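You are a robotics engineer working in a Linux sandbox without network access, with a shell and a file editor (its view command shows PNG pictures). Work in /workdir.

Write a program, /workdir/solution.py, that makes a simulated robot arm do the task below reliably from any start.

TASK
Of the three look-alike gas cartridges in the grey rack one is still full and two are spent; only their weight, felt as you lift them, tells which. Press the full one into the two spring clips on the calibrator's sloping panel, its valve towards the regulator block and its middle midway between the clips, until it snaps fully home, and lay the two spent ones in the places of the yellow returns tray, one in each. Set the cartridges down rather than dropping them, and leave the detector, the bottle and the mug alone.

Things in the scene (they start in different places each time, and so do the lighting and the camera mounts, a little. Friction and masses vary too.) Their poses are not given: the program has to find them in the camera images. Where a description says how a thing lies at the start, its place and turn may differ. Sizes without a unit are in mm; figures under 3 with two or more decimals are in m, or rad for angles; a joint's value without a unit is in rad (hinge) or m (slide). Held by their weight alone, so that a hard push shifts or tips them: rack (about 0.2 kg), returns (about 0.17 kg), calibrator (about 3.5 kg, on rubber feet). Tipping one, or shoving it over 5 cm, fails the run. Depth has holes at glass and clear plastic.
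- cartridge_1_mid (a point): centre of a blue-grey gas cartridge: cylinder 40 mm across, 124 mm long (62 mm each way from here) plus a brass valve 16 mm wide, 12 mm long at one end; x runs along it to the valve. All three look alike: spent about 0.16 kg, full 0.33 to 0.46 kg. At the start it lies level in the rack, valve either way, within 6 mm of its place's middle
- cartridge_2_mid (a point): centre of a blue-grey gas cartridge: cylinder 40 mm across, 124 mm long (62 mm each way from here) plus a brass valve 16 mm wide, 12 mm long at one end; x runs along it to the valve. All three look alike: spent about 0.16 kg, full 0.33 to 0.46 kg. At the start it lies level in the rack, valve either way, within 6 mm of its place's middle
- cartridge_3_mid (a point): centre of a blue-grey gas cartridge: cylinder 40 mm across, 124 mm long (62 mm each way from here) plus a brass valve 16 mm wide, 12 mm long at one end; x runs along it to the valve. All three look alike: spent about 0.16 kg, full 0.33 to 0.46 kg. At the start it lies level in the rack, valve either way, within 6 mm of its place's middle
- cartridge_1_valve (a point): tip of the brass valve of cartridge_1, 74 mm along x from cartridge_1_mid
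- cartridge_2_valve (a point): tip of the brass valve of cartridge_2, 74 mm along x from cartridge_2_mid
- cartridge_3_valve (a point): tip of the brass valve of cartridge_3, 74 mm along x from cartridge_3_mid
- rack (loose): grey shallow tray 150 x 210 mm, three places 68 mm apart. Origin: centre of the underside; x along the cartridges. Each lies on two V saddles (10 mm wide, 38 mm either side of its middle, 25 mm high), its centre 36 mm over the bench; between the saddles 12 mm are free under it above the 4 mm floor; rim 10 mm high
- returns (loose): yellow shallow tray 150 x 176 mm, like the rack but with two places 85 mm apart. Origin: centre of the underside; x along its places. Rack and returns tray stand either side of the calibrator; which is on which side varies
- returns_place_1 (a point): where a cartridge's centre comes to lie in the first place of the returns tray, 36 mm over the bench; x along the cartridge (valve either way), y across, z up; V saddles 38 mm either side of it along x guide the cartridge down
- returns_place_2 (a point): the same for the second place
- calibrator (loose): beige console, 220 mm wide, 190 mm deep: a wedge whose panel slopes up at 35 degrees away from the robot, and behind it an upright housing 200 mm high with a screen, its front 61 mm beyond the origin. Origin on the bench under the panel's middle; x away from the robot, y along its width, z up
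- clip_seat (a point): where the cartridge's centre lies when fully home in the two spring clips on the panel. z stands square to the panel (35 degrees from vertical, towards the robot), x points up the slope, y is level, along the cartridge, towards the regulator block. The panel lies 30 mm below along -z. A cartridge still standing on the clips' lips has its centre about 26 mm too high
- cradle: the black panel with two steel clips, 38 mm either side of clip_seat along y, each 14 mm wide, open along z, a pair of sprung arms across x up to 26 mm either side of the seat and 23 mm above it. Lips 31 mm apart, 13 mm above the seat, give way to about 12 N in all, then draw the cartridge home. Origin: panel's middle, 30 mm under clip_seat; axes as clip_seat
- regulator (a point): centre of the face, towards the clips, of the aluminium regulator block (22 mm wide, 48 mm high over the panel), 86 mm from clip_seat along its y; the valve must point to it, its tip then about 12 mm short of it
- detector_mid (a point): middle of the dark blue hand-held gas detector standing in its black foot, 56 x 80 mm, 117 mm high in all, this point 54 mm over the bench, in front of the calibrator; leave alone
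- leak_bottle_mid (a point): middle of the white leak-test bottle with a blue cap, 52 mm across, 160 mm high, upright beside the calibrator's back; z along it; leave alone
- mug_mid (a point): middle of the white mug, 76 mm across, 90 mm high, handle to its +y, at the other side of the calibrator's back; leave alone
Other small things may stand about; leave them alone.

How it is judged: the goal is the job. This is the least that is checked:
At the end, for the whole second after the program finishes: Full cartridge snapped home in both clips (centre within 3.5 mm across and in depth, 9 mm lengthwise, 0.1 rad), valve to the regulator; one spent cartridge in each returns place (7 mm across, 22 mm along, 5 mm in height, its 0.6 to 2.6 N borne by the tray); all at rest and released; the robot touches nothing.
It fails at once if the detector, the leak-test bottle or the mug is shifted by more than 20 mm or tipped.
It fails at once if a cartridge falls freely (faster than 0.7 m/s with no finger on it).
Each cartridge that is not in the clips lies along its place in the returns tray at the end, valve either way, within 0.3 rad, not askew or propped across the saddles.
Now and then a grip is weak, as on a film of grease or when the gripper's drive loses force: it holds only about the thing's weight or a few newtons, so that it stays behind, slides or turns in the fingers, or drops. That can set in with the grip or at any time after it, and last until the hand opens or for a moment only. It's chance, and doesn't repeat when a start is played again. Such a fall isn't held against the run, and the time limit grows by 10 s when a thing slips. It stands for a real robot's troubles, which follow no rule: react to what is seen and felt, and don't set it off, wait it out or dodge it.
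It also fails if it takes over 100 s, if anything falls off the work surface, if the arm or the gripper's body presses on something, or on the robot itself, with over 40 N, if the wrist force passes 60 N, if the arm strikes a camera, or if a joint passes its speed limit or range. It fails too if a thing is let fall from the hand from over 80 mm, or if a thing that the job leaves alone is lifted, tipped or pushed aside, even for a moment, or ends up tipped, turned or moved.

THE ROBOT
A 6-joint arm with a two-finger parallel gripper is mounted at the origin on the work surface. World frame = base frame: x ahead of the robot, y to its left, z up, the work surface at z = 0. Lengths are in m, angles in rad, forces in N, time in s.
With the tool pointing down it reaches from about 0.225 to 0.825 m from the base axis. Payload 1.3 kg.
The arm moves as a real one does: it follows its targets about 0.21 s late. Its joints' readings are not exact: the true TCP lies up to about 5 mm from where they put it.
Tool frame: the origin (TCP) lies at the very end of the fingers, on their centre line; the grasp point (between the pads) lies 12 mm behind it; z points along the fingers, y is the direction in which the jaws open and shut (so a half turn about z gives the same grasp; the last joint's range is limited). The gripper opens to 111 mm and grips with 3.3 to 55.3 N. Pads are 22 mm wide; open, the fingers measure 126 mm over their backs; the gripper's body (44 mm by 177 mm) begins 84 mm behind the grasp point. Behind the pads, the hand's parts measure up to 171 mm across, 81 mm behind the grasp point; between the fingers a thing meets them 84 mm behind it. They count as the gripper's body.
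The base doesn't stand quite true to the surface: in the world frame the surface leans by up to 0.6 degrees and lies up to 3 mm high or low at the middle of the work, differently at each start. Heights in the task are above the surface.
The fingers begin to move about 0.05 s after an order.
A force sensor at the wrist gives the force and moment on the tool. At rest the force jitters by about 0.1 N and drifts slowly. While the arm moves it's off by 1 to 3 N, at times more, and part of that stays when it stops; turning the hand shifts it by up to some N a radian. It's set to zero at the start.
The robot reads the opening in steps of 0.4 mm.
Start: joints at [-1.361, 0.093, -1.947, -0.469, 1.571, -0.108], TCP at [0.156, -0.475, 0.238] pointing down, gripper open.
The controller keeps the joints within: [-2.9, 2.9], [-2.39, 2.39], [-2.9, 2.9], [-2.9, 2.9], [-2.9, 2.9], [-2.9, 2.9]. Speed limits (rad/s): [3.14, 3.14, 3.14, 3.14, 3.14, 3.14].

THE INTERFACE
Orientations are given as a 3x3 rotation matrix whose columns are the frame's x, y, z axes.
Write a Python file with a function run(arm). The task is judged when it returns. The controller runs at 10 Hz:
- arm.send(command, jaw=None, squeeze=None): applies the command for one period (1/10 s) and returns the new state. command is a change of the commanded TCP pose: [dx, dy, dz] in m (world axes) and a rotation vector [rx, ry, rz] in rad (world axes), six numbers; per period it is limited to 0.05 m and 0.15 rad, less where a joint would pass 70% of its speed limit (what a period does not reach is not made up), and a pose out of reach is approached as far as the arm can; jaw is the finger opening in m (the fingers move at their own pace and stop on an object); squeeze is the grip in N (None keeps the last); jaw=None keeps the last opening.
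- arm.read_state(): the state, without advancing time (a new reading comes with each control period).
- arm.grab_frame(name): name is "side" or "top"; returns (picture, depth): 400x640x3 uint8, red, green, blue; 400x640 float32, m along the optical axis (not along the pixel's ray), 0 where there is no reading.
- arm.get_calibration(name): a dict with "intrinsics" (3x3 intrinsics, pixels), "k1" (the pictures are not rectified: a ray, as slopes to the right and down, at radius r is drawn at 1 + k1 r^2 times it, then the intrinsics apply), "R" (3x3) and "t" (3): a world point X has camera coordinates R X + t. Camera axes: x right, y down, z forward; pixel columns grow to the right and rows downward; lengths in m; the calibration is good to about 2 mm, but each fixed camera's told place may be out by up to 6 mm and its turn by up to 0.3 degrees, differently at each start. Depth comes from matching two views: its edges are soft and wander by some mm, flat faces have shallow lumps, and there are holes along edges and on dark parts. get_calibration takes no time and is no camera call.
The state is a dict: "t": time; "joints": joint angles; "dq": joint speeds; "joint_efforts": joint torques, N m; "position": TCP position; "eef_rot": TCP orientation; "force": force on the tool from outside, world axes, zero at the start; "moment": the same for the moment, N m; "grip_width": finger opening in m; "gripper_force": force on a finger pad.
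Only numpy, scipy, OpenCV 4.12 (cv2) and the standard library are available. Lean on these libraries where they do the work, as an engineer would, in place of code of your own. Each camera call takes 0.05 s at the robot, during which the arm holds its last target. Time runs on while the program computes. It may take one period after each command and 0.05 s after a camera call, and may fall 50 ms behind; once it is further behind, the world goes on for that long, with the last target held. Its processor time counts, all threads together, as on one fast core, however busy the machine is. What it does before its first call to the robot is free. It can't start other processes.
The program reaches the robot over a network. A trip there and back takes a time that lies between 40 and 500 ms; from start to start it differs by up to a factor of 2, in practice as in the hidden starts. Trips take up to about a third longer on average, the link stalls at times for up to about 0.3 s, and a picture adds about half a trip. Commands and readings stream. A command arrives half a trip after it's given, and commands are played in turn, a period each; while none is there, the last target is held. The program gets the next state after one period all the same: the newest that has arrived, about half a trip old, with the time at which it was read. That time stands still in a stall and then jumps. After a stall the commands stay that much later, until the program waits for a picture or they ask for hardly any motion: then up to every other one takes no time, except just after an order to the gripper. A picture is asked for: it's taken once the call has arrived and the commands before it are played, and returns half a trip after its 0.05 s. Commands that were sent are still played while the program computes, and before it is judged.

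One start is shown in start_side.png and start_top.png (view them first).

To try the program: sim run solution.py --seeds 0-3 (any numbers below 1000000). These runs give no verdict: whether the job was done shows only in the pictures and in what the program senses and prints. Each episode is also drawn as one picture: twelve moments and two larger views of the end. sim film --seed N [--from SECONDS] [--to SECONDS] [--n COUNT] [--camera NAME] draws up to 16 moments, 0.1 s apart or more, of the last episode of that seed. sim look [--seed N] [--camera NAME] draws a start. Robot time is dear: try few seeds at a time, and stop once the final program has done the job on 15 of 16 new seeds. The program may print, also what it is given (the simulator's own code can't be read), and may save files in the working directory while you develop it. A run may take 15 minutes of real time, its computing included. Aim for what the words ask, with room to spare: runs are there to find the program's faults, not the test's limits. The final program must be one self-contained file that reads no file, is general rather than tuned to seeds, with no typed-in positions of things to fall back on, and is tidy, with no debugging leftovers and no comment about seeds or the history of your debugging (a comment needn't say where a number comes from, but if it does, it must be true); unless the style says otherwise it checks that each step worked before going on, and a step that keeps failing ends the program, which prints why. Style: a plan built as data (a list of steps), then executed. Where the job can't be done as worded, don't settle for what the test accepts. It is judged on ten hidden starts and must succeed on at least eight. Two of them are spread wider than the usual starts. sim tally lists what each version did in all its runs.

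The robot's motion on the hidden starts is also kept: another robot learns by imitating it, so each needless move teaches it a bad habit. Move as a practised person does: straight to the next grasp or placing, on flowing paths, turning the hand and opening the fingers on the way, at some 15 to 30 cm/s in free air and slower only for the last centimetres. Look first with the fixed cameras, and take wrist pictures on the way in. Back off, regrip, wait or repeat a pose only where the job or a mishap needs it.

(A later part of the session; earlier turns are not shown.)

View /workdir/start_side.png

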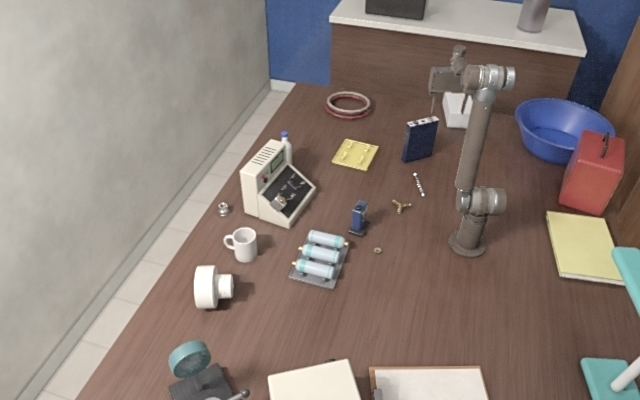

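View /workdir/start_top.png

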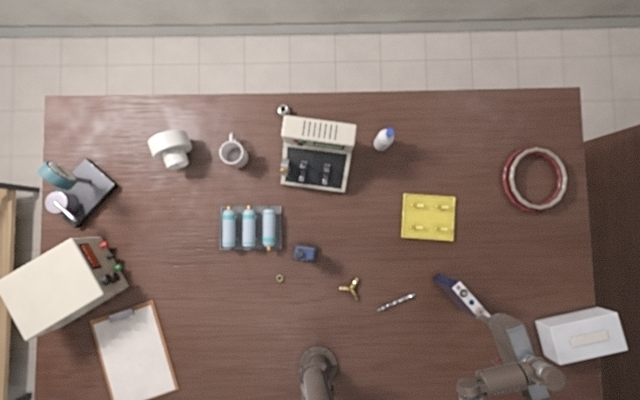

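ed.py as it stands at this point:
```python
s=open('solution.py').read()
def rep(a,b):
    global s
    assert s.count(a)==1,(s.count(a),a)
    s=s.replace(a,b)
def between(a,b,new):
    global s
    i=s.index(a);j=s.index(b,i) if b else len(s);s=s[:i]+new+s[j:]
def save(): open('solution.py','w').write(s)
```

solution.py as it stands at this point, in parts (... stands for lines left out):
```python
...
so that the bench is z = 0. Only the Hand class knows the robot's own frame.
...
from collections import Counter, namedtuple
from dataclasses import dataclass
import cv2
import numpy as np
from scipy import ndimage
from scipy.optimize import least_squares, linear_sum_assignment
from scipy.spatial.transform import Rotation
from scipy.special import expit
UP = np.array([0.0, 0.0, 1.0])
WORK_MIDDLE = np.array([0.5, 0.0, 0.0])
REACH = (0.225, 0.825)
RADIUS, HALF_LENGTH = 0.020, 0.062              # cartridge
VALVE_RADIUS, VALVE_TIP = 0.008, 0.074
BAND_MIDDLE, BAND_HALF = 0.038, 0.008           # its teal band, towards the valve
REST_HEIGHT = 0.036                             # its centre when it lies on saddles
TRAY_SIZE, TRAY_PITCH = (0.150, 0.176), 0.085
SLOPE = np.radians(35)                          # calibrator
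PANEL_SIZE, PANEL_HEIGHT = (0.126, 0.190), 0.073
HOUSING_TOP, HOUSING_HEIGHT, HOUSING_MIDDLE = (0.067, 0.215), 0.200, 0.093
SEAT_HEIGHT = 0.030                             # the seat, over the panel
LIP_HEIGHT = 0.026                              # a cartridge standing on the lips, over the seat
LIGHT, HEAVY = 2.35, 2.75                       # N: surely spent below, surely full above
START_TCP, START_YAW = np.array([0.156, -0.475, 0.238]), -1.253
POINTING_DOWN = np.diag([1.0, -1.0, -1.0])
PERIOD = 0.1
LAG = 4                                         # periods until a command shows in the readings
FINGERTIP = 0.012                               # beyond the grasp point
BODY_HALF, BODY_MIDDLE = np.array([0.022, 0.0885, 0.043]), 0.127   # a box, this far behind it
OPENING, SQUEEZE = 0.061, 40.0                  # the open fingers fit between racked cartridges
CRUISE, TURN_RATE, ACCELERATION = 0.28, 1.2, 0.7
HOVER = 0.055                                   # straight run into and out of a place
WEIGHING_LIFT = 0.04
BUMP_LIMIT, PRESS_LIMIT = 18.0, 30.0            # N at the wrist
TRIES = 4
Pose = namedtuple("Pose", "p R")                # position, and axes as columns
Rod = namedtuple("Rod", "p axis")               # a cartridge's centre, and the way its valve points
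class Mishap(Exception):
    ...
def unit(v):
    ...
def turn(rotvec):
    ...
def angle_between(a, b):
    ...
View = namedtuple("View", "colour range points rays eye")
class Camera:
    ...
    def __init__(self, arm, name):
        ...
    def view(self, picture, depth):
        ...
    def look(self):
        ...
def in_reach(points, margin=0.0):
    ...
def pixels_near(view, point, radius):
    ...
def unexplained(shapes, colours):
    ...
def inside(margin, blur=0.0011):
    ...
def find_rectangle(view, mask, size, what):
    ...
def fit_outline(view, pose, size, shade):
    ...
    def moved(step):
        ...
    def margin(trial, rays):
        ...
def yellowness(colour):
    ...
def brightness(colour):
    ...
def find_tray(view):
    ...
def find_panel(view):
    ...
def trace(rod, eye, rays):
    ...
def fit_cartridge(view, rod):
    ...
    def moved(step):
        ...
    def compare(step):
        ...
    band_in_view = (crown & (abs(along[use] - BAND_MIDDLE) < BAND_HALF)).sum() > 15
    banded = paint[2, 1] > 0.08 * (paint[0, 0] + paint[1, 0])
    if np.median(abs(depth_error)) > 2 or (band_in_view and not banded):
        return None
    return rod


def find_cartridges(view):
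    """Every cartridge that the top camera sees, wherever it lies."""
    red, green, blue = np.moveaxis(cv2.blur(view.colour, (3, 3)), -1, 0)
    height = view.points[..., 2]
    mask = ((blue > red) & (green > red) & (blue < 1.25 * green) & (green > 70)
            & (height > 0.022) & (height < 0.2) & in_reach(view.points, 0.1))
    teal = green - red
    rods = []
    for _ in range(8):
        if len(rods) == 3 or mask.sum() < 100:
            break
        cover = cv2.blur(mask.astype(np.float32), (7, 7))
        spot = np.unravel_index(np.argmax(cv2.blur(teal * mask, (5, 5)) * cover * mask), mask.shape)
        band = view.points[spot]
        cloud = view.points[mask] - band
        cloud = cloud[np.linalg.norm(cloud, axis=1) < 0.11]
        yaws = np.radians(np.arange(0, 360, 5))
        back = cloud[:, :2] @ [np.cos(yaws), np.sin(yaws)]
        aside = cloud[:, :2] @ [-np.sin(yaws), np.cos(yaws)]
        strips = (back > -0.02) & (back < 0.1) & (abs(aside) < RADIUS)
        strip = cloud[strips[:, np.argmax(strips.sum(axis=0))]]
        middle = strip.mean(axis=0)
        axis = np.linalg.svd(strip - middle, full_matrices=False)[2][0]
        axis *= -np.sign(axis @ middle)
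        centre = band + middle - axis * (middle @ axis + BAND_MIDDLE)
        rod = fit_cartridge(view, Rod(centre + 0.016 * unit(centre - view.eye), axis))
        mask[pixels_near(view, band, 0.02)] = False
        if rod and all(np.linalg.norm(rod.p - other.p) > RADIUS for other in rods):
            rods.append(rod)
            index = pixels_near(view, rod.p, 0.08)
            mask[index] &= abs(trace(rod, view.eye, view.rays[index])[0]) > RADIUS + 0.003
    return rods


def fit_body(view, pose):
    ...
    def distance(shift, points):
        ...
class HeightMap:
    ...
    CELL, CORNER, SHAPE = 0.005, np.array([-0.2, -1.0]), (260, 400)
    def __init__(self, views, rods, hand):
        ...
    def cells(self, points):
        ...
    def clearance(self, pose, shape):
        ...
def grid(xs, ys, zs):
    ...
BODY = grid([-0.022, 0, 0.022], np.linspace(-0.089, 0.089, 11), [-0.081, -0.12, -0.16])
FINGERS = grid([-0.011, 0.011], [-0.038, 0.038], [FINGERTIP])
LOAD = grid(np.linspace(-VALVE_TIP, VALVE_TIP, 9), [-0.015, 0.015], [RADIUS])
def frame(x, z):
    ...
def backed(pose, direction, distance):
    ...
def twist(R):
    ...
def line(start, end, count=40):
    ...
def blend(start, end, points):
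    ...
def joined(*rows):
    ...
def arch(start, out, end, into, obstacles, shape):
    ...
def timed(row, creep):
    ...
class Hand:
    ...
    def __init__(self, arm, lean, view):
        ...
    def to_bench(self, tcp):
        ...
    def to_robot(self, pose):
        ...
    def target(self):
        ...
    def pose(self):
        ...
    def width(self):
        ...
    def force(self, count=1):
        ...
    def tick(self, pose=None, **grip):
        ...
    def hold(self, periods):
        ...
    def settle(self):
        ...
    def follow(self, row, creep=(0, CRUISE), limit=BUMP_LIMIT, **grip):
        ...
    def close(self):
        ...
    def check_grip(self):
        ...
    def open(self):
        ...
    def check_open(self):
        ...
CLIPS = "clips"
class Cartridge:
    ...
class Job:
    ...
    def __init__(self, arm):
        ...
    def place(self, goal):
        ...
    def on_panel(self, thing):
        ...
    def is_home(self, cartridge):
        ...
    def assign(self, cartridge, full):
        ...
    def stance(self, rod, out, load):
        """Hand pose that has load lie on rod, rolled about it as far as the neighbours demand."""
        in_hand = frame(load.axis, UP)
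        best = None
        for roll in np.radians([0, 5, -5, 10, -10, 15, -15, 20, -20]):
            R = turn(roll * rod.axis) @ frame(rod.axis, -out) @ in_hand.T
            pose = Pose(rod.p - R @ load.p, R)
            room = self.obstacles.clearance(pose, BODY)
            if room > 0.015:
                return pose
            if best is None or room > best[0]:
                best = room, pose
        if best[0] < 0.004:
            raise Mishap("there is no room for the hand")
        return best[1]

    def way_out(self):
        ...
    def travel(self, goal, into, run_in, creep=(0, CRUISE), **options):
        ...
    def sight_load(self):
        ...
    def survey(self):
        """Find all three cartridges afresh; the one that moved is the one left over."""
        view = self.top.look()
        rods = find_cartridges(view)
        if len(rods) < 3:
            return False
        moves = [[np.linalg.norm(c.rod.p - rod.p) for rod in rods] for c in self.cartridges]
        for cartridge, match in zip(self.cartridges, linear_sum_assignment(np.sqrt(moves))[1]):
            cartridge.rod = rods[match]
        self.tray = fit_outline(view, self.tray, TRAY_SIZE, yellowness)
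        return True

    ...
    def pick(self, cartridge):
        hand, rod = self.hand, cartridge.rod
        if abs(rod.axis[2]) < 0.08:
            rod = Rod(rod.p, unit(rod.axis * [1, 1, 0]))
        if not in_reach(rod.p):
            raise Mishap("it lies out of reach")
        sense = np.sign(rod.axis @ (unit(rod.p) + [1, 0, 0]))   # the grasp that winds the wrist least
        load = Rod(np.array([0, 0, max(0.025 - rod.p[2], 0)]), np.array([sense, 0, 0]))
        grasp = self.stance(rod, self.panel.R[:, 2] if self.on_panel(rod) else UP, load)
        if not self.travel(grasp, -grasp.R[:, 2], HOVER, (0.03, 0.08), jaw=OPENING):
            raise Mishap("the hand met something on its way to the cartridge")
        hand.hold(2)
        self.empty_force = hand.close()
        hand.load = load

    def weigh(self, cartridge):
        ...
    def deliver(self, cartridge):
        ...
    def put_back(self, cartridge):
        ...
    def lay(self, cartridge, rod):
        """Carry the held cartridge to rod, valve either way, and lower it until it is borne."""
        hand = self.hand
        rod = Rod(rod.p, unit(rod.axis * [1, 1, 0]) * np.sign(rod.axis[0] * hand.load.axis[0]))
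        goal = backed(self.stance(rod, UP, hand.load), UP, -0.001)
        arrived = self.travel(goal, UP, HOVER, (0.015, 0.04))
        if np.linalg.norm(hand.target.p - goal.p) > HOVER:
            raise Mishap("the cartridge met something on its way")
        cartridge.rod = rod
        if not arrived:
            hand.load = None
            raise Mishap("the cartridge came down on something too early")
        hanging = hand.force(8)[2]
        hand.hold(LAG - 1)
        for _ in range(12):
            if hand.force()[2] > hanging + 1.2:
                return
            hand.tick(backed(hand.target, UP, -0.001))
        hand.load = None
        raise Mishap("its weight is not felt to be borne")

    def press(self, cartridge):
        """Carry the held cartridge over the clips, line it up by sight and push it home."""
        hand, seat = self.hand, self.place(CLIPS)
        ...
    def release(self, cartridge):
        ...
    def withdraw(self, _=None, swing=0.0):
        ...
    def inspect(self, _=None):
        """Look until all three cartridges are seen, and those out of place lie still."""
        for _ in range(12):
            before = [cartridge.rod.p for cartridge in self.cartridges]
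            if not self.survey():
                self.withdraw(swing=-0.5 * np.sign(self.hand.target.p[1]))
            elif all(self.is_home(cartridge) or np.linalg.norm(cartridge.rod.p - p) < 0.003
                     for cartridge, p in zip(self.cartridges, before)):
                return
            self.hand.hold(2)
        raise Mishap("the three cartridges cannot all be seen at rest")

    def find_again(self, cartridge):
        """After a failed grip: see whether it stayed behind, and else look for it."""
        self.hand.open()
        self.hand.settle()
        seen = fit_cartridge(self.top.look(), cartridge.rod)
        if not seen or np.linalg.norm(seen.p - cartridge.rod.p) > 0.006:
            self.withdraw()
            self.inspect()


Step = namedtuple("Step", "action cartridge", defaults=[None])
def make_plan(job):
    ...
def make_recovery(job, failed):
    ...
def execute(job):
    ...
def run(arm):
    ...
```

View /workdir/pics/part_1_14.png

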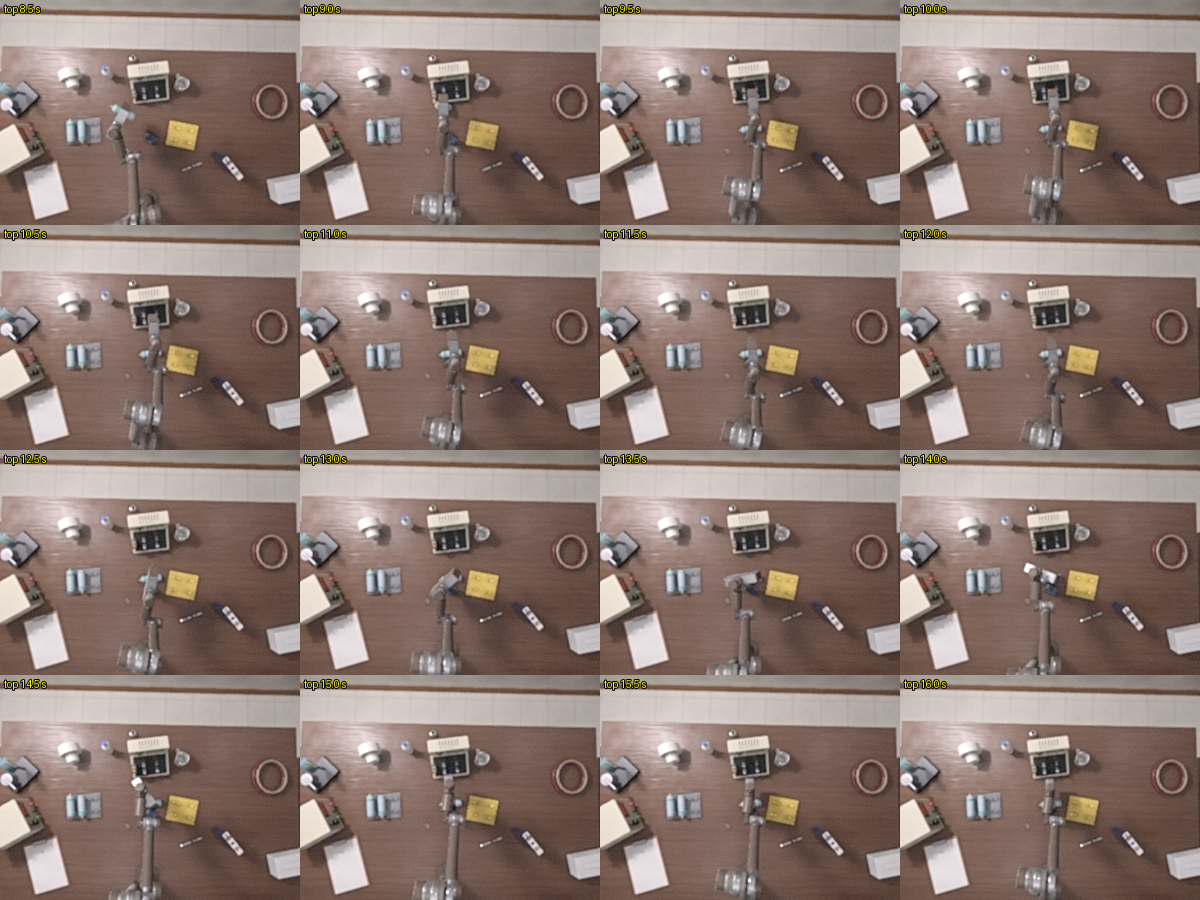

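```bash
cd /workdir; python3 - <<'E'
from ed import *
rep("        sense = np.sign(rod.axis @ (unit(rod.p) + [1, 0, 0]))   # the grasp that winds the wrist least\n",
"""        # Of the two grasps take the one that winds the wrist least, or on a tie the nearer one.
        sense = np.sign(rod.axis @ (unit(rod.p) + [1, 0, 0] + 0.7 * hand.target.R[:, 0]))
""")
rep("15, -15, 20, -20]","15, -15, 20, -20, 25, -25]")
between("        if not arrived:","    def press",'''        hanging = hand.force(8)[2]
        hand.hold(LAG - 1)
        for _ in range(12):
            borne = not arrived or hand.force()[2] > hanging + 1.2
            if borne:
                break
            hand.tick(backed(hand.target, UP, -0.001))
        if not borne or hand.pose.p[2] - goal.p[2] > 0.01:
            hand.load = None
            raise Mishap("the cartridge did not come down on the saddles as expected")

''')
rep('''def find_cartridges(view):
    """Every cartridge that the top camera sees, wherever it lies."""''','''def find_cartridges(view):
    """Every cartridge that the top camera sees, wherever it lies, each traced from its band."""''')
rep('''        if rod and all(np.linalg.norm(rod.p - other.p) > RADIUS for other in rods):''','''        if is_another(rod, rods):''')
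rep('''def find_cartridges''','''def is_another(rod, rods):
    return rod is not None and all(np.linalg.norm(rod.p - other.p) > RADIUS for other in rods)


def find_cartridges''')
rep('''        rods = find_cartridges(view)
        if len(rods) < 3:
            return False
''','''        rods = find_cartridges(view)
        for cartridge in self.cartridges:
            if len(rods) < 3 and is_another(rod := fit_cartridge(view, cartridge.rod), rods):
                rods.append(rod)
        if len(rods) < 3:
            return False
''')
between("        for _ in range(12):\n            before = [c","    def find_again",'''        swings = [-0.6, -0.6]
        for _ in range(12):
            before = [cartridge.rod.p for cartridge in self.cartridges]
            if self.survey():
                if all(self.is_home(cartridge) or np.linalg.norm(cartridge.rod.p - p) < 0.003
                       for cartridge, p in zip(self.cartridges, before)):
                    return
                self.hand.hold(2)
            elif swings:
                self.withdraw(swing=swings.pop() * side)
            else:
                break
        raise Mishap("the three cartridges cannot all be seen at rest")

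''')
rep("        swings = [-0.6, -0.6]\n","        swings = [-0.5 * np.sign(self.hand.target.p[1])] * 2\n")
rep("swings.pop() * side","swings.pop()")
save()
E
cat solution.py; sim tally | tail -12
```

```text
"""Weigh three gas cartridges, snap the full one into the calibrator, return the spent two.

Lengths are in m. Poses are kept in the bench frame: the world as the top camera sees it, levelled
so that the bench is z = 0. Only the Hand class knows the robot's own frame.
"""
from collections import Counter, namedtuple
from dataclasses import dataclass

import cv2
import numpy as np
from scipy import ndimage
from scipy.optimize import least_squares, linear_sum_assignment
from scipy.spatial.transform import Rotation
from scipy.special import expit

UP = np.array([0.0, 0.0, 1.0])
WORK_MIDDLE = np.array([0.5, 0.0, 0.0])
REACH = (0.225, 0.825)

RADIUS, HALF_LENGTH = 0.020, 0.062              # cartridge
VALVE_RADIUS, VALVE_TIP = 0.008, 0.074
BAND_MIDDLE, BAND_HALF = 0.038, 0.008           # its teal band, towards the valve
REST_HEIGHT = 0.036                             # its centre when it lies on saddles
TRAY_SIZE, TRAY_PITCH = (0.150, 0.176), 0.085
SLOPE = np.radians(35)                          # calibrator
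PANEL_SIZE, PANEL_HEIGHT = (0.126, 0.190), 0.073
HOUSING_TOP, HOUSING_HEIGHT, HOUSING_MIDDLE = (0.067, 0.215), 0.200, 0.093
SEAT_HEIGHT = 0.030                             # the seat, over the panel
LIP_HEIGHT = 0.026                              # a cartridge standing on the lips, over the seat
LIGHT, HEAVY = 2.35, 2.75                       # N: surely spent below, surely full above

START_TCP, START_YAW = np.array([0.156, -0.475, 0.238]), -1.253
POINTING_DOWN = np.diag([1.0, -1.0, -1.0])
PERIOD = 0.1
LAG = 4                                         # periods until a command shows in the readings
FINGERTIP = 0.012                               # beyond the grasp point
BODY_HALF, BODY_MIDDLE = np.array([0.022, 0.0885, 0.043]), 0.127   # a box, this far behind it
OPENING, SQUEEZE = 0.061, 40.0                  # the open fingers fit between racked cartridges
CRUISE, TURN_RATE, ACCELERATION = 0.28, 1.2, 0.7
HOVER = 0.055                                   # straight run into and out of a place
WEIGHING_LIFT = 0.04
BUMP_LIMIT, PRESS_LIMIT = 18.0, 30.0            # N at the wrist
TRIES = 4

Pose = namedtuple("Pose", "p R")                # position, and axes as columns
Rod = namedtuple("Rod", "p axis")               # a cartridge's centre, and the way its valve points


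class Mishap(Exception):
    """A step did not do what it should."""


def unit(v):
    return v / np.linalg.norm(v, axis=-1, keepdims=True)


def turn(rotvec):
    return Rotation.from_rotvec(rotvec).as_matrix()


def angle_between(a, b):
    return float(np.arccos(np.clip(a @ b, -1.0, 1.0)))


# ---------------------------------------------------------------------------------------- seeing

View = namedtuple("View", "colour range points rays eye")


class Camera:
    """A fixed camera, levelled on the bench by its first picture."""

    def __init__(self, arm, name):
        self.arm, self.name = arm, name
        told = arm.get_calibration(name)
        picture, depth = arm.grab_frame(name)
        pixels = np.indices(depth.shape, np.float32)[::-1].reshape(2, -1).T
        slopes = cv2.undistortPoints(pixels[:, None].copy(), told["intrinsics"],
                                     np.array([told["k1"], 0, 0, 0.0]))
        rays = np.dstack([slopes.reshape(*depth.shape, 2), np.ones_like(depth)])
        self.stretch = np.linalg.norm(rays, axis=-1)
        self.rays = unit(rays) @ told["R"].astype(np.float32)
        self.eye = -told["R"].T @ told["t"]

        x, y, z = (self.view(picture, depth).points[::3, ::3] - WORK_MIDDLE).reshape(-1, 3).T
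        near = (abs(x) < 0.33) & (abs(y) < 0.6) & (abs(z) < 0.035)
        terms, z = np.c_[x, y, np.ones_like(x)][near], z[near]
        flat = np.ones(len(z), bool)
        for _ in range(6):
            plane = np.linalg.lstsq(terms[flat], z[flat], rcond=None)[0]
            off = z - terms @ plane
            flat = abs(off) < 2.3 * off[flat].std()
        self.lean = np.array([plane[1], -plane[0], 0.0])
        level = turn(-self.lean)
        self.rays = self.rays @ level.T.astype(np.float32)
        self.eye = level @ (self.eye - WORK_MIDDLE - plane[2] * UP) + WORK_MIDDLE
        self.first = self.view(picture, depth)

    def view(self, picture, depth):
        reach = np.where(depth > 0, depth * self.stretch, np.nan)
        points = self.eye.astype(np.float32) + self.rays * reach[..., None]
        return View(picture.astype(np.float32), reach, points, self.rays, self.eye)

    def look(self):
        return self.view(*self.arm.grab_frame(self.name))


def in_reach(points, margin=0.0):
    distance = np.hypot(points[..., 0], points[..., 1])
    return (points[..., 0] > 0) & (distance > REACH[0] - margin) & (distance < REACH[1] + margin)


def pixels_near(view, point, radius):
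    """Index of the pixels whose rays pass within radius of point."""
    offset = point - view.eye
    distance = np.linalg.norm(offset)
    return np.nonzero(view.rays @ (offset / distance).astype(np.float32) > np.cos(radius / distance))


def unexplained(shapes, colours):
    """What remains of the colours when each shape is painted in its best-fitting colour."""
    basis = np.column_stack([np.ones(len(colours)), *shapes])
    paint = np.linalg.solve(basis.T @ basis + 1e-3 * np.eye(basis.shape[1]), basis.T @ colours)
    return colours - basis @ paint, paint


def inside(margin, blur=0.0011):
    return expit(margin / blur)


def find_rectangle(view, mask, size, what):
    """Pose on the bench of the blob in mask that best matches size; x is along its short side."""
    labels, count = ndimage.label(ndimage.binary_opening(mask))
    found = []
    for label in np.nonzero(np.bincount(labels.ravel())[1:] > 300)[0] + 1:
        middle, sides, degrees = cv2.minAreaRect(np.float32(view.points[labels == label][:, :2]).copy())
        yaw = np.radians((degrees + 90 * (sides[0] > sides[1]) + 90) % 180 - 90)
        found.append((np.abs(np.sort(sides) - size).max(), Pose(np.r_[middle, 0], turn(yaw * UP))))
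    error, pose = min(found, key=lambda f: f[0], default=(np.inf, None))
    if error > 0.03:
        raise Mishap(f"cannot see the {what}")
    return pose


def fit_outline(view, pose, size, shade):
    """Slide and turn a rectangle over the bench until its outline matches the picture."""
    index = pixels_near(view, pose.p, 0.6 * np.hypot(*size))
    rays, shades, points = view.rays[index], shade(view.colour[index]), view.points[index]

    def moved(step):
        return Pose(pose.p + np.r_[step[:2], 0], turn(10 * step[2] * UP) @ pose.R)

    def margin(trial, rays):
        normal = trial.R[:, 2]
        hits = view.eye + rays * ((trial.p - view.eye) @ normal / (rays @ normal))[:, None]
        return (np.array(size) / 2 - abs((hits - trial.p) @ trial.R[:, :2])).min(axis=1)

    for width in (0.016, 0.008):
        use = (abs(margin(pose, rays)) < width) & (abs((points - pose.p) @ pose.R[:, 2]) < 0.02)
        if use.sum() < 100:
            break
        fit = least_squares(
            lambda step: unexplained([inside(margin(moved(step), rays[use]))], shades[use])[0],
            np.zeros(3), x_scale=0.002, loss="soft_l1", f_scale=10, max_nfev=10, ftol=1e-4)
        pose = moved(fit.x)
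    return pose


def yellowness(colour):
    return 2 * colour[..., 1] - colour[..., 0] / 2 - 1.5 * colour[..., 2]


def brightness(colour):
    return colour.mean(axis=-1)


def find_tray(view):
    red, green, blue = np.moveaxis(cv2.blur(view.colour, (3, 3)), -1, 0)
    yellow = (green > 1.3 * blue) & (green > 0.76 * red) & (green > 60)
    mask = yellow & (view.points[..., 2] < 0.03) & in_reach(view.points, 0.1)
    pose = find_rectangle(view, mask, TRAY_SIZE, "returns tray")
    return fit_outline(view, Pose(pose.p + 0.006 * UP, pose.R), TRAY_SIZE, yellowness)


def find_panel(view):
    mask = (abs(view.points[..., 2] - HOUSING_HEIGHT) < 0.012) & in_reach(view.points, 0.15)
    top = find_rectangle(view, mask, HOUSING_TOP, "calibrator")
    panel = Pose(top.p + top.R @ [-HOUSING_MIDDLE, 0, PANEL_HEIGHT], top.R @ turn([0, -SLOPE, 0]))
    return fit_outline(view, panel, PANEL_SIZE, brightness)


def trace(rod, eye, rays):
    """Where rays pass a cartridge: across it, along it, and the range to its surface."""
    offset = rod.p - eye
    slant = rays @ rod.axis
    sine = np.sqrt(1 - slant ** 2)
    across = rays @ np.cross(rod.axis, offset) / sine
    nearest = (rays @ offset - slant * (offset @ rod.axis)) / sine ** 2
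    chord = np.sqrt(np.maximum(RADIUS ** 2 - across ** 2, 0)) / sine
    return across, nearest * slant - offset @ rod.axis, chord * slant, nearest - chord


def fit_cartridge(view, rod):
    """Match a drawn cartridge to colour and depth, starting from rod; None if none lies there."""
    index = pixels_near(view, rod.p, 0.11)
    rays, ranges = view.rays[index].astype(float), view.range[index]
    red, green, blue = view.colour[index].T
    colours = np.c_[(red + green + blue) / 6, green - red, blue - green]

    def moved(step):
        return Rod(rod.p + step[:3], unit(rod.axis + 20 * step[3:] @ swings))

    def compare(step):
        across, along, lead, surface = trace(moved(step), view.eye, rays[use])
        shoulder = np.maximum(along - abs(lead) / 2 - (HALF_LENGTH - RADIUS) - 0.002, 0)
        body = inside(RADIUS - np.hypot(across, shoulder)) * inside(along + abs(lead) + HALF_LENGTH)
        band = body * inside(BAND_HALF - abs(along - lead - BAND_MIDDLE), 0.002)
        valve = inside(VALVE_RADIUS - np.hypot(across, along - VALVE_TIP + 0.006), 0.002)
        side = across / RADIUS
        rest, paint = unexplained([body, band, valve, body * side, body * side ** 2], colours[use])
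        return rest / 6, (ranges[use] - surface)[crown] / 0.003, paint

    for border in (0.016, 0.009):
        across, along, _, surface = trace(rod, view.eye, rays)
        use = ((abs(across) < RADIUS + border) & (along > -HALF_LENGTH - border)
               & (along < VALVE_TIP + border) & (ranges > surface - 0.03))
        crown = ((abs(across) < 0.012) & (abs(along) < 0.054) & (ranges < surface + 0.03))[use]
        if crown.sum() < 25:
            return None
        # The axis is free to swing only if the hand hides neither end.
        both_ends = all((side * along[use][crown] > 0.015).sum() > 20 for side in (-1, 1))
        swings = np.linalg.svd(rod.axis[None])[2][1:3 if both_ends else 1]
        fit = least_squares(lambda step: np.concatenate(compare(step)[:2], axis=None),
                            np.zeros(3 + len(swings)), x_scale=0.002, loss="soft_l1", max_nfev=8,
                            ftol=1e-3)
        _, depth_error, paint = compare(fit.x)
        rod = moved(fit.x)
    band_in_view = (crown & (abs(along[use] - BAND_MIDDLE) < BAND_HALF)).sum() > 15
    banded = paint[2, 1] > 0.08 * (paint[0, 0] + paint[1, 0])
    if np.median(abs(depth_error)) > 2 or (band_in_view and not banded):
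        return None
    return rod


def is_another(rod, rods):
    return rod is not None and all(np.linalg.norm(rod.p - other.p) > RADIUS for other in rods)


def find_cartridges(view):
    """Every cartridge that the top camera sees, wherever it lies, each traced from its band."""
    red, green, blue = np.moveaxis(cv2.blur(view.colour, (3, 3)), -1, 0)
    height = view.points[..., 2]
    mask = ((blue > red) & (green > red) & (blue < 1.25 * green) & (green > 70)
            & (height > 0.022) & (height < 0.2) & in_reach(view.points, 0.1))
    teal = green - red
    rods = []
    for _ in range(8):
        if len(rods) == 3 or mask.sum() < 100:
            break
        cover = cv2.blur(mask.astype(np.float32), (7, 7))
        spot = np.unravel_index(np.argmax(cv2.blur(teal * mask, (5, 5)) * cover * mask), mask.shape)
        band = view.points[spot]
        cloud = view.points[mask] - band
        cloud = cloud[np.linalg.norm(cloud, axis=1) < 0.11]
        yaws = np.radians(np.arange(0, 360, 5))
        back = cloud[:, :2] @ [np.cos(yaws), np.sin(yaws)]
        aside = cloud[:, :2] @ [-np.sin(yaws), np.cos(yaws)]
        strips = (back > -0.02) & (back < 0.1) & (abs(aside) < RADIUS)
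        strip = cloud[strips[:, np.argmax(strips.sum(axis=0))]]
        middle = strip.mean(axis=0)
        axis = np.linalg.svd(strip - middle, full_matrices=False)[2][0]
        axis *= -np.sign(axis @ middle)
        centre = band + middle - axis * (middle @ axis + BAND_MIDDLE)
        rod = fit_cartridge(view, Rod(centre + 0.016 * unit(centre - view.eye), axis))
        mask[pixels_near(view, band, 0.02)] = False
        if is_another(rod, rods):
            rods.append(rod)
            index = pixels_near(view, rod.p, 0.08)
            mask[index] &= abs(trace(rod, view.eye, view.rays[index])[0]) > RADIUS + 0.003
    return rods


def fit_body(view, pose):
    """How far the gripper's body is seen from where pose puts it; None if it cannot be made out."""
    middle = pose.p - BODY_MIDDLE * pose.R[:, 2]
    points = view.points[pixels_near(view, middle, 0.13)] - middle

    def distance(shift, points):
        beyond = abs((points - shift) @ pose.R) - BODY_HALF
        return np.linalg.norm(np.maximum(beyond, 0), axis=1) + np.minimum(beyond.max(axis=1), 0)

    shift = np.zeros(3)
    for window in (0.025, 0.008):
        near = points[abs(distance(shift, points)) < window]
        if len(near) < 200:
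            return None
        shift = least_squares(distance, shift, args=(near,), loss="cauchy", f_scale=0.002,
                              x_scale=0.002, max_nfev=20, ftol=1e-4).x
    return shift if np.linalg.norm(shift) < 0.025 else None


class HeightMap:
    """How high the standing things reach around each spot of the bench."""

    CELL, CORNER, SHAPE = 0.005, np.array([-0.2, -1.0]), (260, 400)

    def __init__(self, views, rods, hand):
        heights = np.zeros(self.SHAPE, np.float32)
        for view in views:
            ranges = np.nan_to_num(view.range)
            smooth = cv2.medianBlur(ranges, 3)
            solid = ((abs(ranges - smooth) < 0.01)
                     & (cv2.morphologyEx(smooth, cv2.MORPH_GRADIENT, None) < 0.04))
            points = view.points[solid & (view.points[..., 2] > 0.015)]
            x, y, z = points.T
            robot = (np.hypot(x, y) < 0.15) | ((x < hand.p[0] + 0.15) & (z > hand.p[2] - 0.04))
            points = points[~robot]
            for rod in rods:
                along = np.clip((points - rod.p) @ rod.axis, -HALF_LENGTH, HALF_LENGTH)
                off = np.linalg.norm(points - rod.p - np.outer(along, rod.axis), axis=1)
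                points = points[off > RADIUS + 0.015]
            np.maximum.at(heights, self.cells(points), points[:, 2])
        self.heights = cv2.dilate(heights, cv2.getStructuringElement(cv2.MORPH_ELLIPSE, (7, 7)))

    def cells(self, points):
        index = np.clip((points[..., :2] - self.CORNER) / self.CELL, 0, np.array(self.SHAPE) - 1)
        return tuple(np.moveaxis(index.astype(int), -1, 0))

    def clearance(self, pose, shape):
        """Least height of a shape's points over the things below, for one pose or a row of them."""
< truncated lines 331-546 >
...es = [Cartridge(f"cartridge {n}", rod, rod) for n, rod in enumerate(rods, 1)]
        self.obstacles = HeightMap([view, side.first], rods, self.hand.target)
        self.empty_force = None

    # What belongs where

    def place(self, goal):
        """The goal as a pose: x along the cartridge, z the way out."""
        if goal == CLIPS:
            normal = self.panel.R[:, 2]
            return Pose(self.panel.p + SEAT_HEIGHT * normal, frame(self.panel.R[:, 1], normal))
        middle = np.r_[self.tray.p[:2], REST_HEIGHT]
        return Pose(middle + (goal - 1.5) * TRAY_PITCH * self.tray.R[:, 1], self.tray.R)

    def on_panel(self, thing):
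        return np.linalg.norm(thing.p - self.place(CLIPS).p) < HOVER + 0.01

    def is_home(self, cartridge):
        if cartridge.goal is None:
            return False
        place = self.place(cartridge.goal)
        off = abs((cartridge.rod.p - place.p) @ place.R)
        aligned = cartridge.rod.axis @ place.R[:, 0]
        if cartridge.goal == CLIPS:
            return all(off < 0.0065) and aligned > np.cos(0.12)
        return all(off < (0.018, 0.007, 0.006)) and abs(aligned) > np.cos(0.2)

    def assign(self, cartridge, full):
        free = {1, 2} - {other.goal for other in self.cartridges}
        cartridge.goal = CLIPS if full else max(
            free, key=lambda goal: np.linalg.norm(self.place(goal).p - cartridge.slot.p))

    # Ways of getting somewhere

    def stance(self, rod, out, load):
        """Hand pose that has load lie on rod, rolled about it as far as the neighbours demand."""
        in_hand = frame(load.axis, UP)
        best = None
        for roll in np.radians([0, 5, -5, 10, -10, 15, -15, 20, -20, 25, -25]):
            R = turn(roll * rod.axis) @ frame(rod.axis, -out) @ in_hand.T
            pose = Pose(rod.p - R @ load.p, R)
            room = self.obstacles.clearance(pose, BODY)
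            if room > 0.015:
                return pose
            if best is None or room > best[0]:
                best = room, pose
        if best[0] < 0.004:
            raise Mishap("there is no room for the hand")
        return best[1]

    def way_out(self):
        """The direction and distance in which the hand gets clear of where it is."""
        here, seat = self.hand.target, self.place(CLIPS)
        if self.on_panel(here):
            up, depth = seat.R[:, 2], HOVER - (here.p - seat.p) @ seat.R[:, 2]
        else:
            up, depth = UP, REST_HEIGHT + HOVER - here.p[2]
        return up if self.hand.load else -here.R[:, 2], max(depth, 0.0)

    def travel(self, goal, into, run_in, creep=(0, CRUISE), **options):
        """Draw out, swing over everything and run straight in to goal, in one movement."""
        hand, here = self.hand, self.hand.target
        if (np.linalg.norm(np.cross(goal.p - here.p, into)) < 0.008
                and np.linalg.norm(twist(goal.R) - twist(here.R)) < 0.15):
            return hand.follow(line(here, goal), creep, **options)
        out, depth = self.way_out()
        clear, over = backed(here, out, depth), backed(goal, into, run_in)
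        shape = np.vstack([BODY, FINGERS, LOAD] if hand.load else [BODY, FINGERS])
        swing = arch(clear, out, over, into, self.obstacles, shape)
        return hand.follow(joined(line(here, clear), swing, line(over, goal)), creep, **options)

    def sight_load(self):
        """See how the cartridge really sits in the hand."""
        hand = self.hand
        view = self.top.look()
        hand.tick()
        pose, load = hand.pose, hand.load
        seen = fit_cartridge(view, Rod(pose.p + pose.R @ load.p, pose.R @ load.axis))
        if not seen:
            raise Mishap("the cartridge is not where it should be in the hand")
        along, across, deep = (seen.p - pose.p) @ pose.R
        axis = unit(seen.axis @ pose.R * [1, 0, 1])
        # The jaws fix it across; in depth and in tilt only a clear slip outweighs the camera's noise.
        hand.load = Rod(np.array([along, across / 2, deep if abs(deep - load.p[2]) > 0.004 else load.p[2]]),
                        axis if angle_between(axis, load.axis) > 0.12 else load.axis)

    def survey(self):
        """Find all three cartridges afresh; the one that moved is the one left over."""
        view = self.top.look()
        rods = find_cartridges(view)
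        for cartridge in self.cartridges:
            if len(rods) < 3 and is_another(rod := fit_cartridge(view, cartridge.rod), rods):
                rods.append(rod)
        if len(rods) < 3:
            return False
        moves = [[np.linalg.norm(c.rod.p - rod.p) for rod in rods] for c in self.cartridges]
        for cartridge, match in zip(self.cartridges, linear_sum_assignment(np.sqrt(moves))[1]):
            cartridge.rod = rods[match]
        self.tray = fit_outline(view, self.tray, TRAY_SIZE, yellowness)
        return True

    # The steps

    def pick(self, cartridge):
        hand, rod = self.hand, cartridge.rod
        if abs(rod.axis[2]) < 0.08:
            rod = Rod(rod.p, unit(rod.axis * [1, 1, 0]))
        if not in_reach(rod.p):
            raise Mishap("it lies out of reach")
        # Of the two grasps take the one that winds the wrist least, or on a tie the nearer one.
        sense = np.sign(rod.axis @ (unit(rod.p) + [1, 0, 0] + 0.7 * hand.target.R[:, 0]))
        load = Rod(np.array([0, 0, max(0.025 - rod.p[2], 0)]), np.array([sense, 0, 0]))
        grasp = self.stance(rod, self.panel.R[:, 2] if self.on_panel(rod) else UP, load)
        if not self.travel(grasp, -grasp.R[:, 2], HOVER, (0.03, 0.08), jaw=OPENING):
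            raise Mishap("the hand met something on its way to the cartridge")
        hand.hold(2)
        self.empty_force = hand.close()
        hand.load = load

    def weigh(self, cartridge):
        """Lift it clear and feel its weight, unless the others already tell what it is."""
        if cartridge.goal:
            return
        goals = {other.goal for other in self.cartridges}
        if CLIPS in goals or {1, 2} <= goals:
            return self.assign(cartridge, CLIPS not in goals)
        hand = self.hand
        if not hand.follow(line(hand.target, backed(hand.target, self.way_out()[0], WEIGHING_LIFT))):
            raise Mishap("the cartridge is stuck")
        hand.settle()
        hand.hold(4)
        hand.check_grip()
        weight = (self.empty_force - hand.force(4))[2]
        print(f"{cartridge.name} weighs {weight:.2f} N")
        if not 0.8 < weight < 5.6:
            raise Mishap(f"no cartridge weighs {weight:.1f} N")
        cartridge.weights += (weight,)
        if LIGHT < weight < HEAVY and len(cartridge.weights) == 1:
            raise Mishap("its weight is in doubt")
        self.assign(cartridge, np.mean(cartridge.weights) > (LIGHT + HEAVY) / 2)

    def deliver(self, cartridge):
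        if cartridge.goal == CLIPS:
            self.press(cartridge)
        else:
            place = self.place(cartridge.goal)
            self.lay(cartridge, Rod(place.p, place.R[:, 0]))

    def put_back(self, cartridge):
        self.lay(cartridge, cartridge.slot)

    def lay(self, cartridge, rod):
        """Carry the held cartridge to rod, valve either way, and lower it until it is borne."""
        hand = self.hand
        rod = Rod(rod.p, unit(rod.axis * [1, 1, 0]) * np.sign(rod.axis[0] * hand.load.axis[0]))
        goal = backed(self.stance(rod, UP, hand.load), UP, -0.001)
        arrived = self.travel(goal, UP, HOVER, (0.015, 0.04))
        if np.linalg.norm(hand.target.p - goal.p) > HOVER:
            raise Mishap("the cartridge met something on its way")
        cartridge.rod = rod
        hanging = hand.force(8)[2]
        hand.hold(LAG - 1)
        for _ in range(12):
            borne = not arrived or hand.force()[2] > hanging + 1.2
            if borne:
                break
            hand.tick(backed(hand.target, UP, -0.001))
        if not borne or hand.pose.p[2] - goal.p[2] > 0.01:
            hand.load = None
            raise Mishap("the cartridge did not come down on the saddles as expected")

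    def press(self, cartridge):
        """Carry the held cartridge over the clips, line it up by sight and push it home."""
        hand, seat = self.hand, self.place(CLIPS)
        rod, normal = Rod(seat.p, seat.R[:, 0]), seat.R[:, 2]
        over = backed(self.stance(rod, normal, hand.load), normal, HOVER)
        if not self.travel(over, normal, 0.0, limit=PRESS_LIMIT):
            raise Mishap("the cartridge met something on its way to the clips")
        hand.settle()
        self.sight_load()
        hanging, first = hand.force(3), len(hand.readings)
        home = backed(self.stance(rod, normal, hand.load), normal, 0.001)
        mouth = backed(home, normal, LIP_HEIGHT + 0.01)
        hand.follow(joined(line(hand.target, mouth), line(mouth, home)), (LIP_HEIGHT + 0.005, 0.03),
                    limit=PRESS_LIMIT)
        hand.hold(LAG)
        # A snap is a push that builds up on the lips and then gives way.
        push = np.array([reading["force"] - hanging for reading in hand.readings[first:]]) @ normal
        if (np.maximum.accumulate(push) - push).max() < 4.0:
            cartridge.rod = Rod(seat.p + LIP_HEIGHT * normal, rod.axis)
            hand.load = None
            raise Mishap("the clips did not snap")
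        cartridge.rod = rod
        # As they draw it home the clips can pull the yielding wrist along the cartridge.
        for _ in range(10):
            slid = (hand.pose.p - home.p) @ rod.axis
            if abs(slid) < 0.003:
                break
            hand.tick(backed(hand.target, rod.axis, -0.001 * np.sign(slid)))

    def release(self, cartridge):
        """Let go, and use the moment to look at the clips and at the cartridges still waiting."""
        self.hand.open()
        view = self.top.look()
        self.hand.check_open()
        for other in self.cartridges:
            if not other.goal and other is not cartridge:
                other.rod = fit_cartridge(view, other.rod) or other.rod
        if self.on_panel(cartridge.rod):
            seen = fit_cartridge(view, cartridge.rod)
            cartridge.rod = seen or cartridge.rod
            if not (seen and self.is_home(cartridge)):
                raise Mishap("it is not seen to be home in the clips")

    def withdraw(self, _=None, swing=0.0):
        """Rise and draw back towards the base, out of the top camera's way."""
        here = self.hand.target
        distance, about_base = np.hypot(*here.p[:2]), turn(swing * UP)
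        spot = Pose(about_base @ here.p * max(distance - 0.13, 0.3) / distance, about_base @ here.R)
        spot.p[2] = max(here.p[2] + self.way_out()[1], 0.16)
        rise = max(0.04 - self.obstacles.clearance(spot, np.vstack([BODY, FINGERS])), 0)
        spot = backed(spot, UP, rise)
        back = unit(np.r_[here.p[:2], spot.p[2]] - spot.p + 1e-6 * UP)
        if not self.travel(spot, back, 0.0, jaw=OPENING):
            raise Mishap("the hand met something as it withdrew")
        self.hand.hold(2)

    def inspect(self, _=None):
        """Look until all three cartridges are seen, and those out of place lie still."""
        swings = [-0.5 * np.sign(self.hand.target.p[1])] * 2
        for _ in range(12):
            before = [cartridge.rod.p for cartridge in self.cartridges]
            if self.survey():
                if all(self.is_home(cartridge) or np.linalg.norm(cartridge.rod.p - p) < 0.003
                       for cartridge, p in zip(self.cartridges, before)):
                    return
                self.hand.hold(2)
            elif swings:
                self.withdraw(swing=swings.pop())
            else:
                break
        raise Mishap("the three cartridges cannot all be seen at rest")

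    def find_again(self, cartridge):
        """After a failed grip: see whether it stayed behind, and else look for it."""
        self.hand.open()
        self.hand.settle()
        seen = fit_cartridge(self.top.look(), cartridge.rod)
        if not seen or np.linalg.norm(seen.p - cartridge.rod.p) > 0.006:
            self.withdraw()
            self.inspect()


Step = namedtuple("Step", "action cartridge", defaults=[None])


def make_plan(job):
    """The steps for every cartridge that is not yet where it belongs."""
    plan = [Step(action, cartridge) for cartridge in job.cartridges if not job.is_home(cartridge)
            for action in (job.pick, job.weigh, job.deliver, job.release)]
    return plan and plan + [Step(job.withdraw), Step(job.inspect)]


def make_recovery(job, failed):
    """The steps that leave the hand empty and the scene known after a step has failed."""
    if job.hand.load:
        return [Step(job.put_back, failed.cartridge), Step(job.release, failed.cartridge)]
    if failed.cartridge:
        return [Step(job.find_again, failed.cartridge)]
    return [Step(job.inspect)]


def execute(job):
    attempts = Counter()
    plan = make_plan(job)
    while plan:
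        step = plan.pop(0)
        label = step.action.__name__ + (f" {step.cartridge.name}" if step.cartridge else "")
        attempts[label] += 1
        if attempts[label] > TRIES:
            raise Mishap(f"'{label}' has been tried {TRIES} times and the job is still not done")
        try:
            step.action(step.cartridge)
        except Mishap as mishap:
            print(f"{label}: {mishap}")
            plan = make_recovery(job, step)
        plan = plan or make_plan(job)


def run(arm):
    cv2.setNumThreads(1)
    try:
        execute(Job(arm))
    except Mishap as mishap:
        print(f"Stopped: {mishap}")
    else:
        print("Done: the full cartridge is in the clips and the spent ones are in the returns tray.")
version 1, cap.py: 12 runs, on seeds 0-11; peak wrist force 2 N, highest fall 0 mm, largest shift of a thing to be left alone 0 mm
version 2, probe.py: 1 runs, on seeds 0; peak wrist force 6 N, highest fall 0 mm, largest shift of a thing to be left alone 7 mm
version 3, dbg.py: 2 runs, on seeds 0-1; peak wrist force 11 N, highest fall 3 mm, largest shift of a thing to be left alone 736 mm
version 4, dbg.py: 8 runs, on seeds 2-9; peak wrist force 12 N, highest fall 2 mm, largest shift of a thing to be left alone 737 mm
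version 5, dbg.py: 8 runs, on seeds 10-17; peak wrist force 12 N, highest fall 2 mm, largest shift of a thing to be left alone 657 mm
version 6, dbg.py: 1 runs, on seeds 11; peak wrist force 16 N, highest fall 2 mm, largest shift of a thing to be left alone 611 mm
version 7, dbg.py: 1 runs, on seeds 13; peak wrist force 8 N, highest fall 51 mm, largest shift of a thing to be left alone 604 mm
version 8, dbg.py: 1 runs, on seeds 12; peak wrist force 22 N, highest fall 89 mm, largest shift of a thing to be left alone 655 mm
version 9, dbg.py: 1 runs, on seeds 14; peak wrist force 8 N, highest fall 49 mm, largest shift of a thing to be left alone 657 mm
The program as it stands hasn't run.
```

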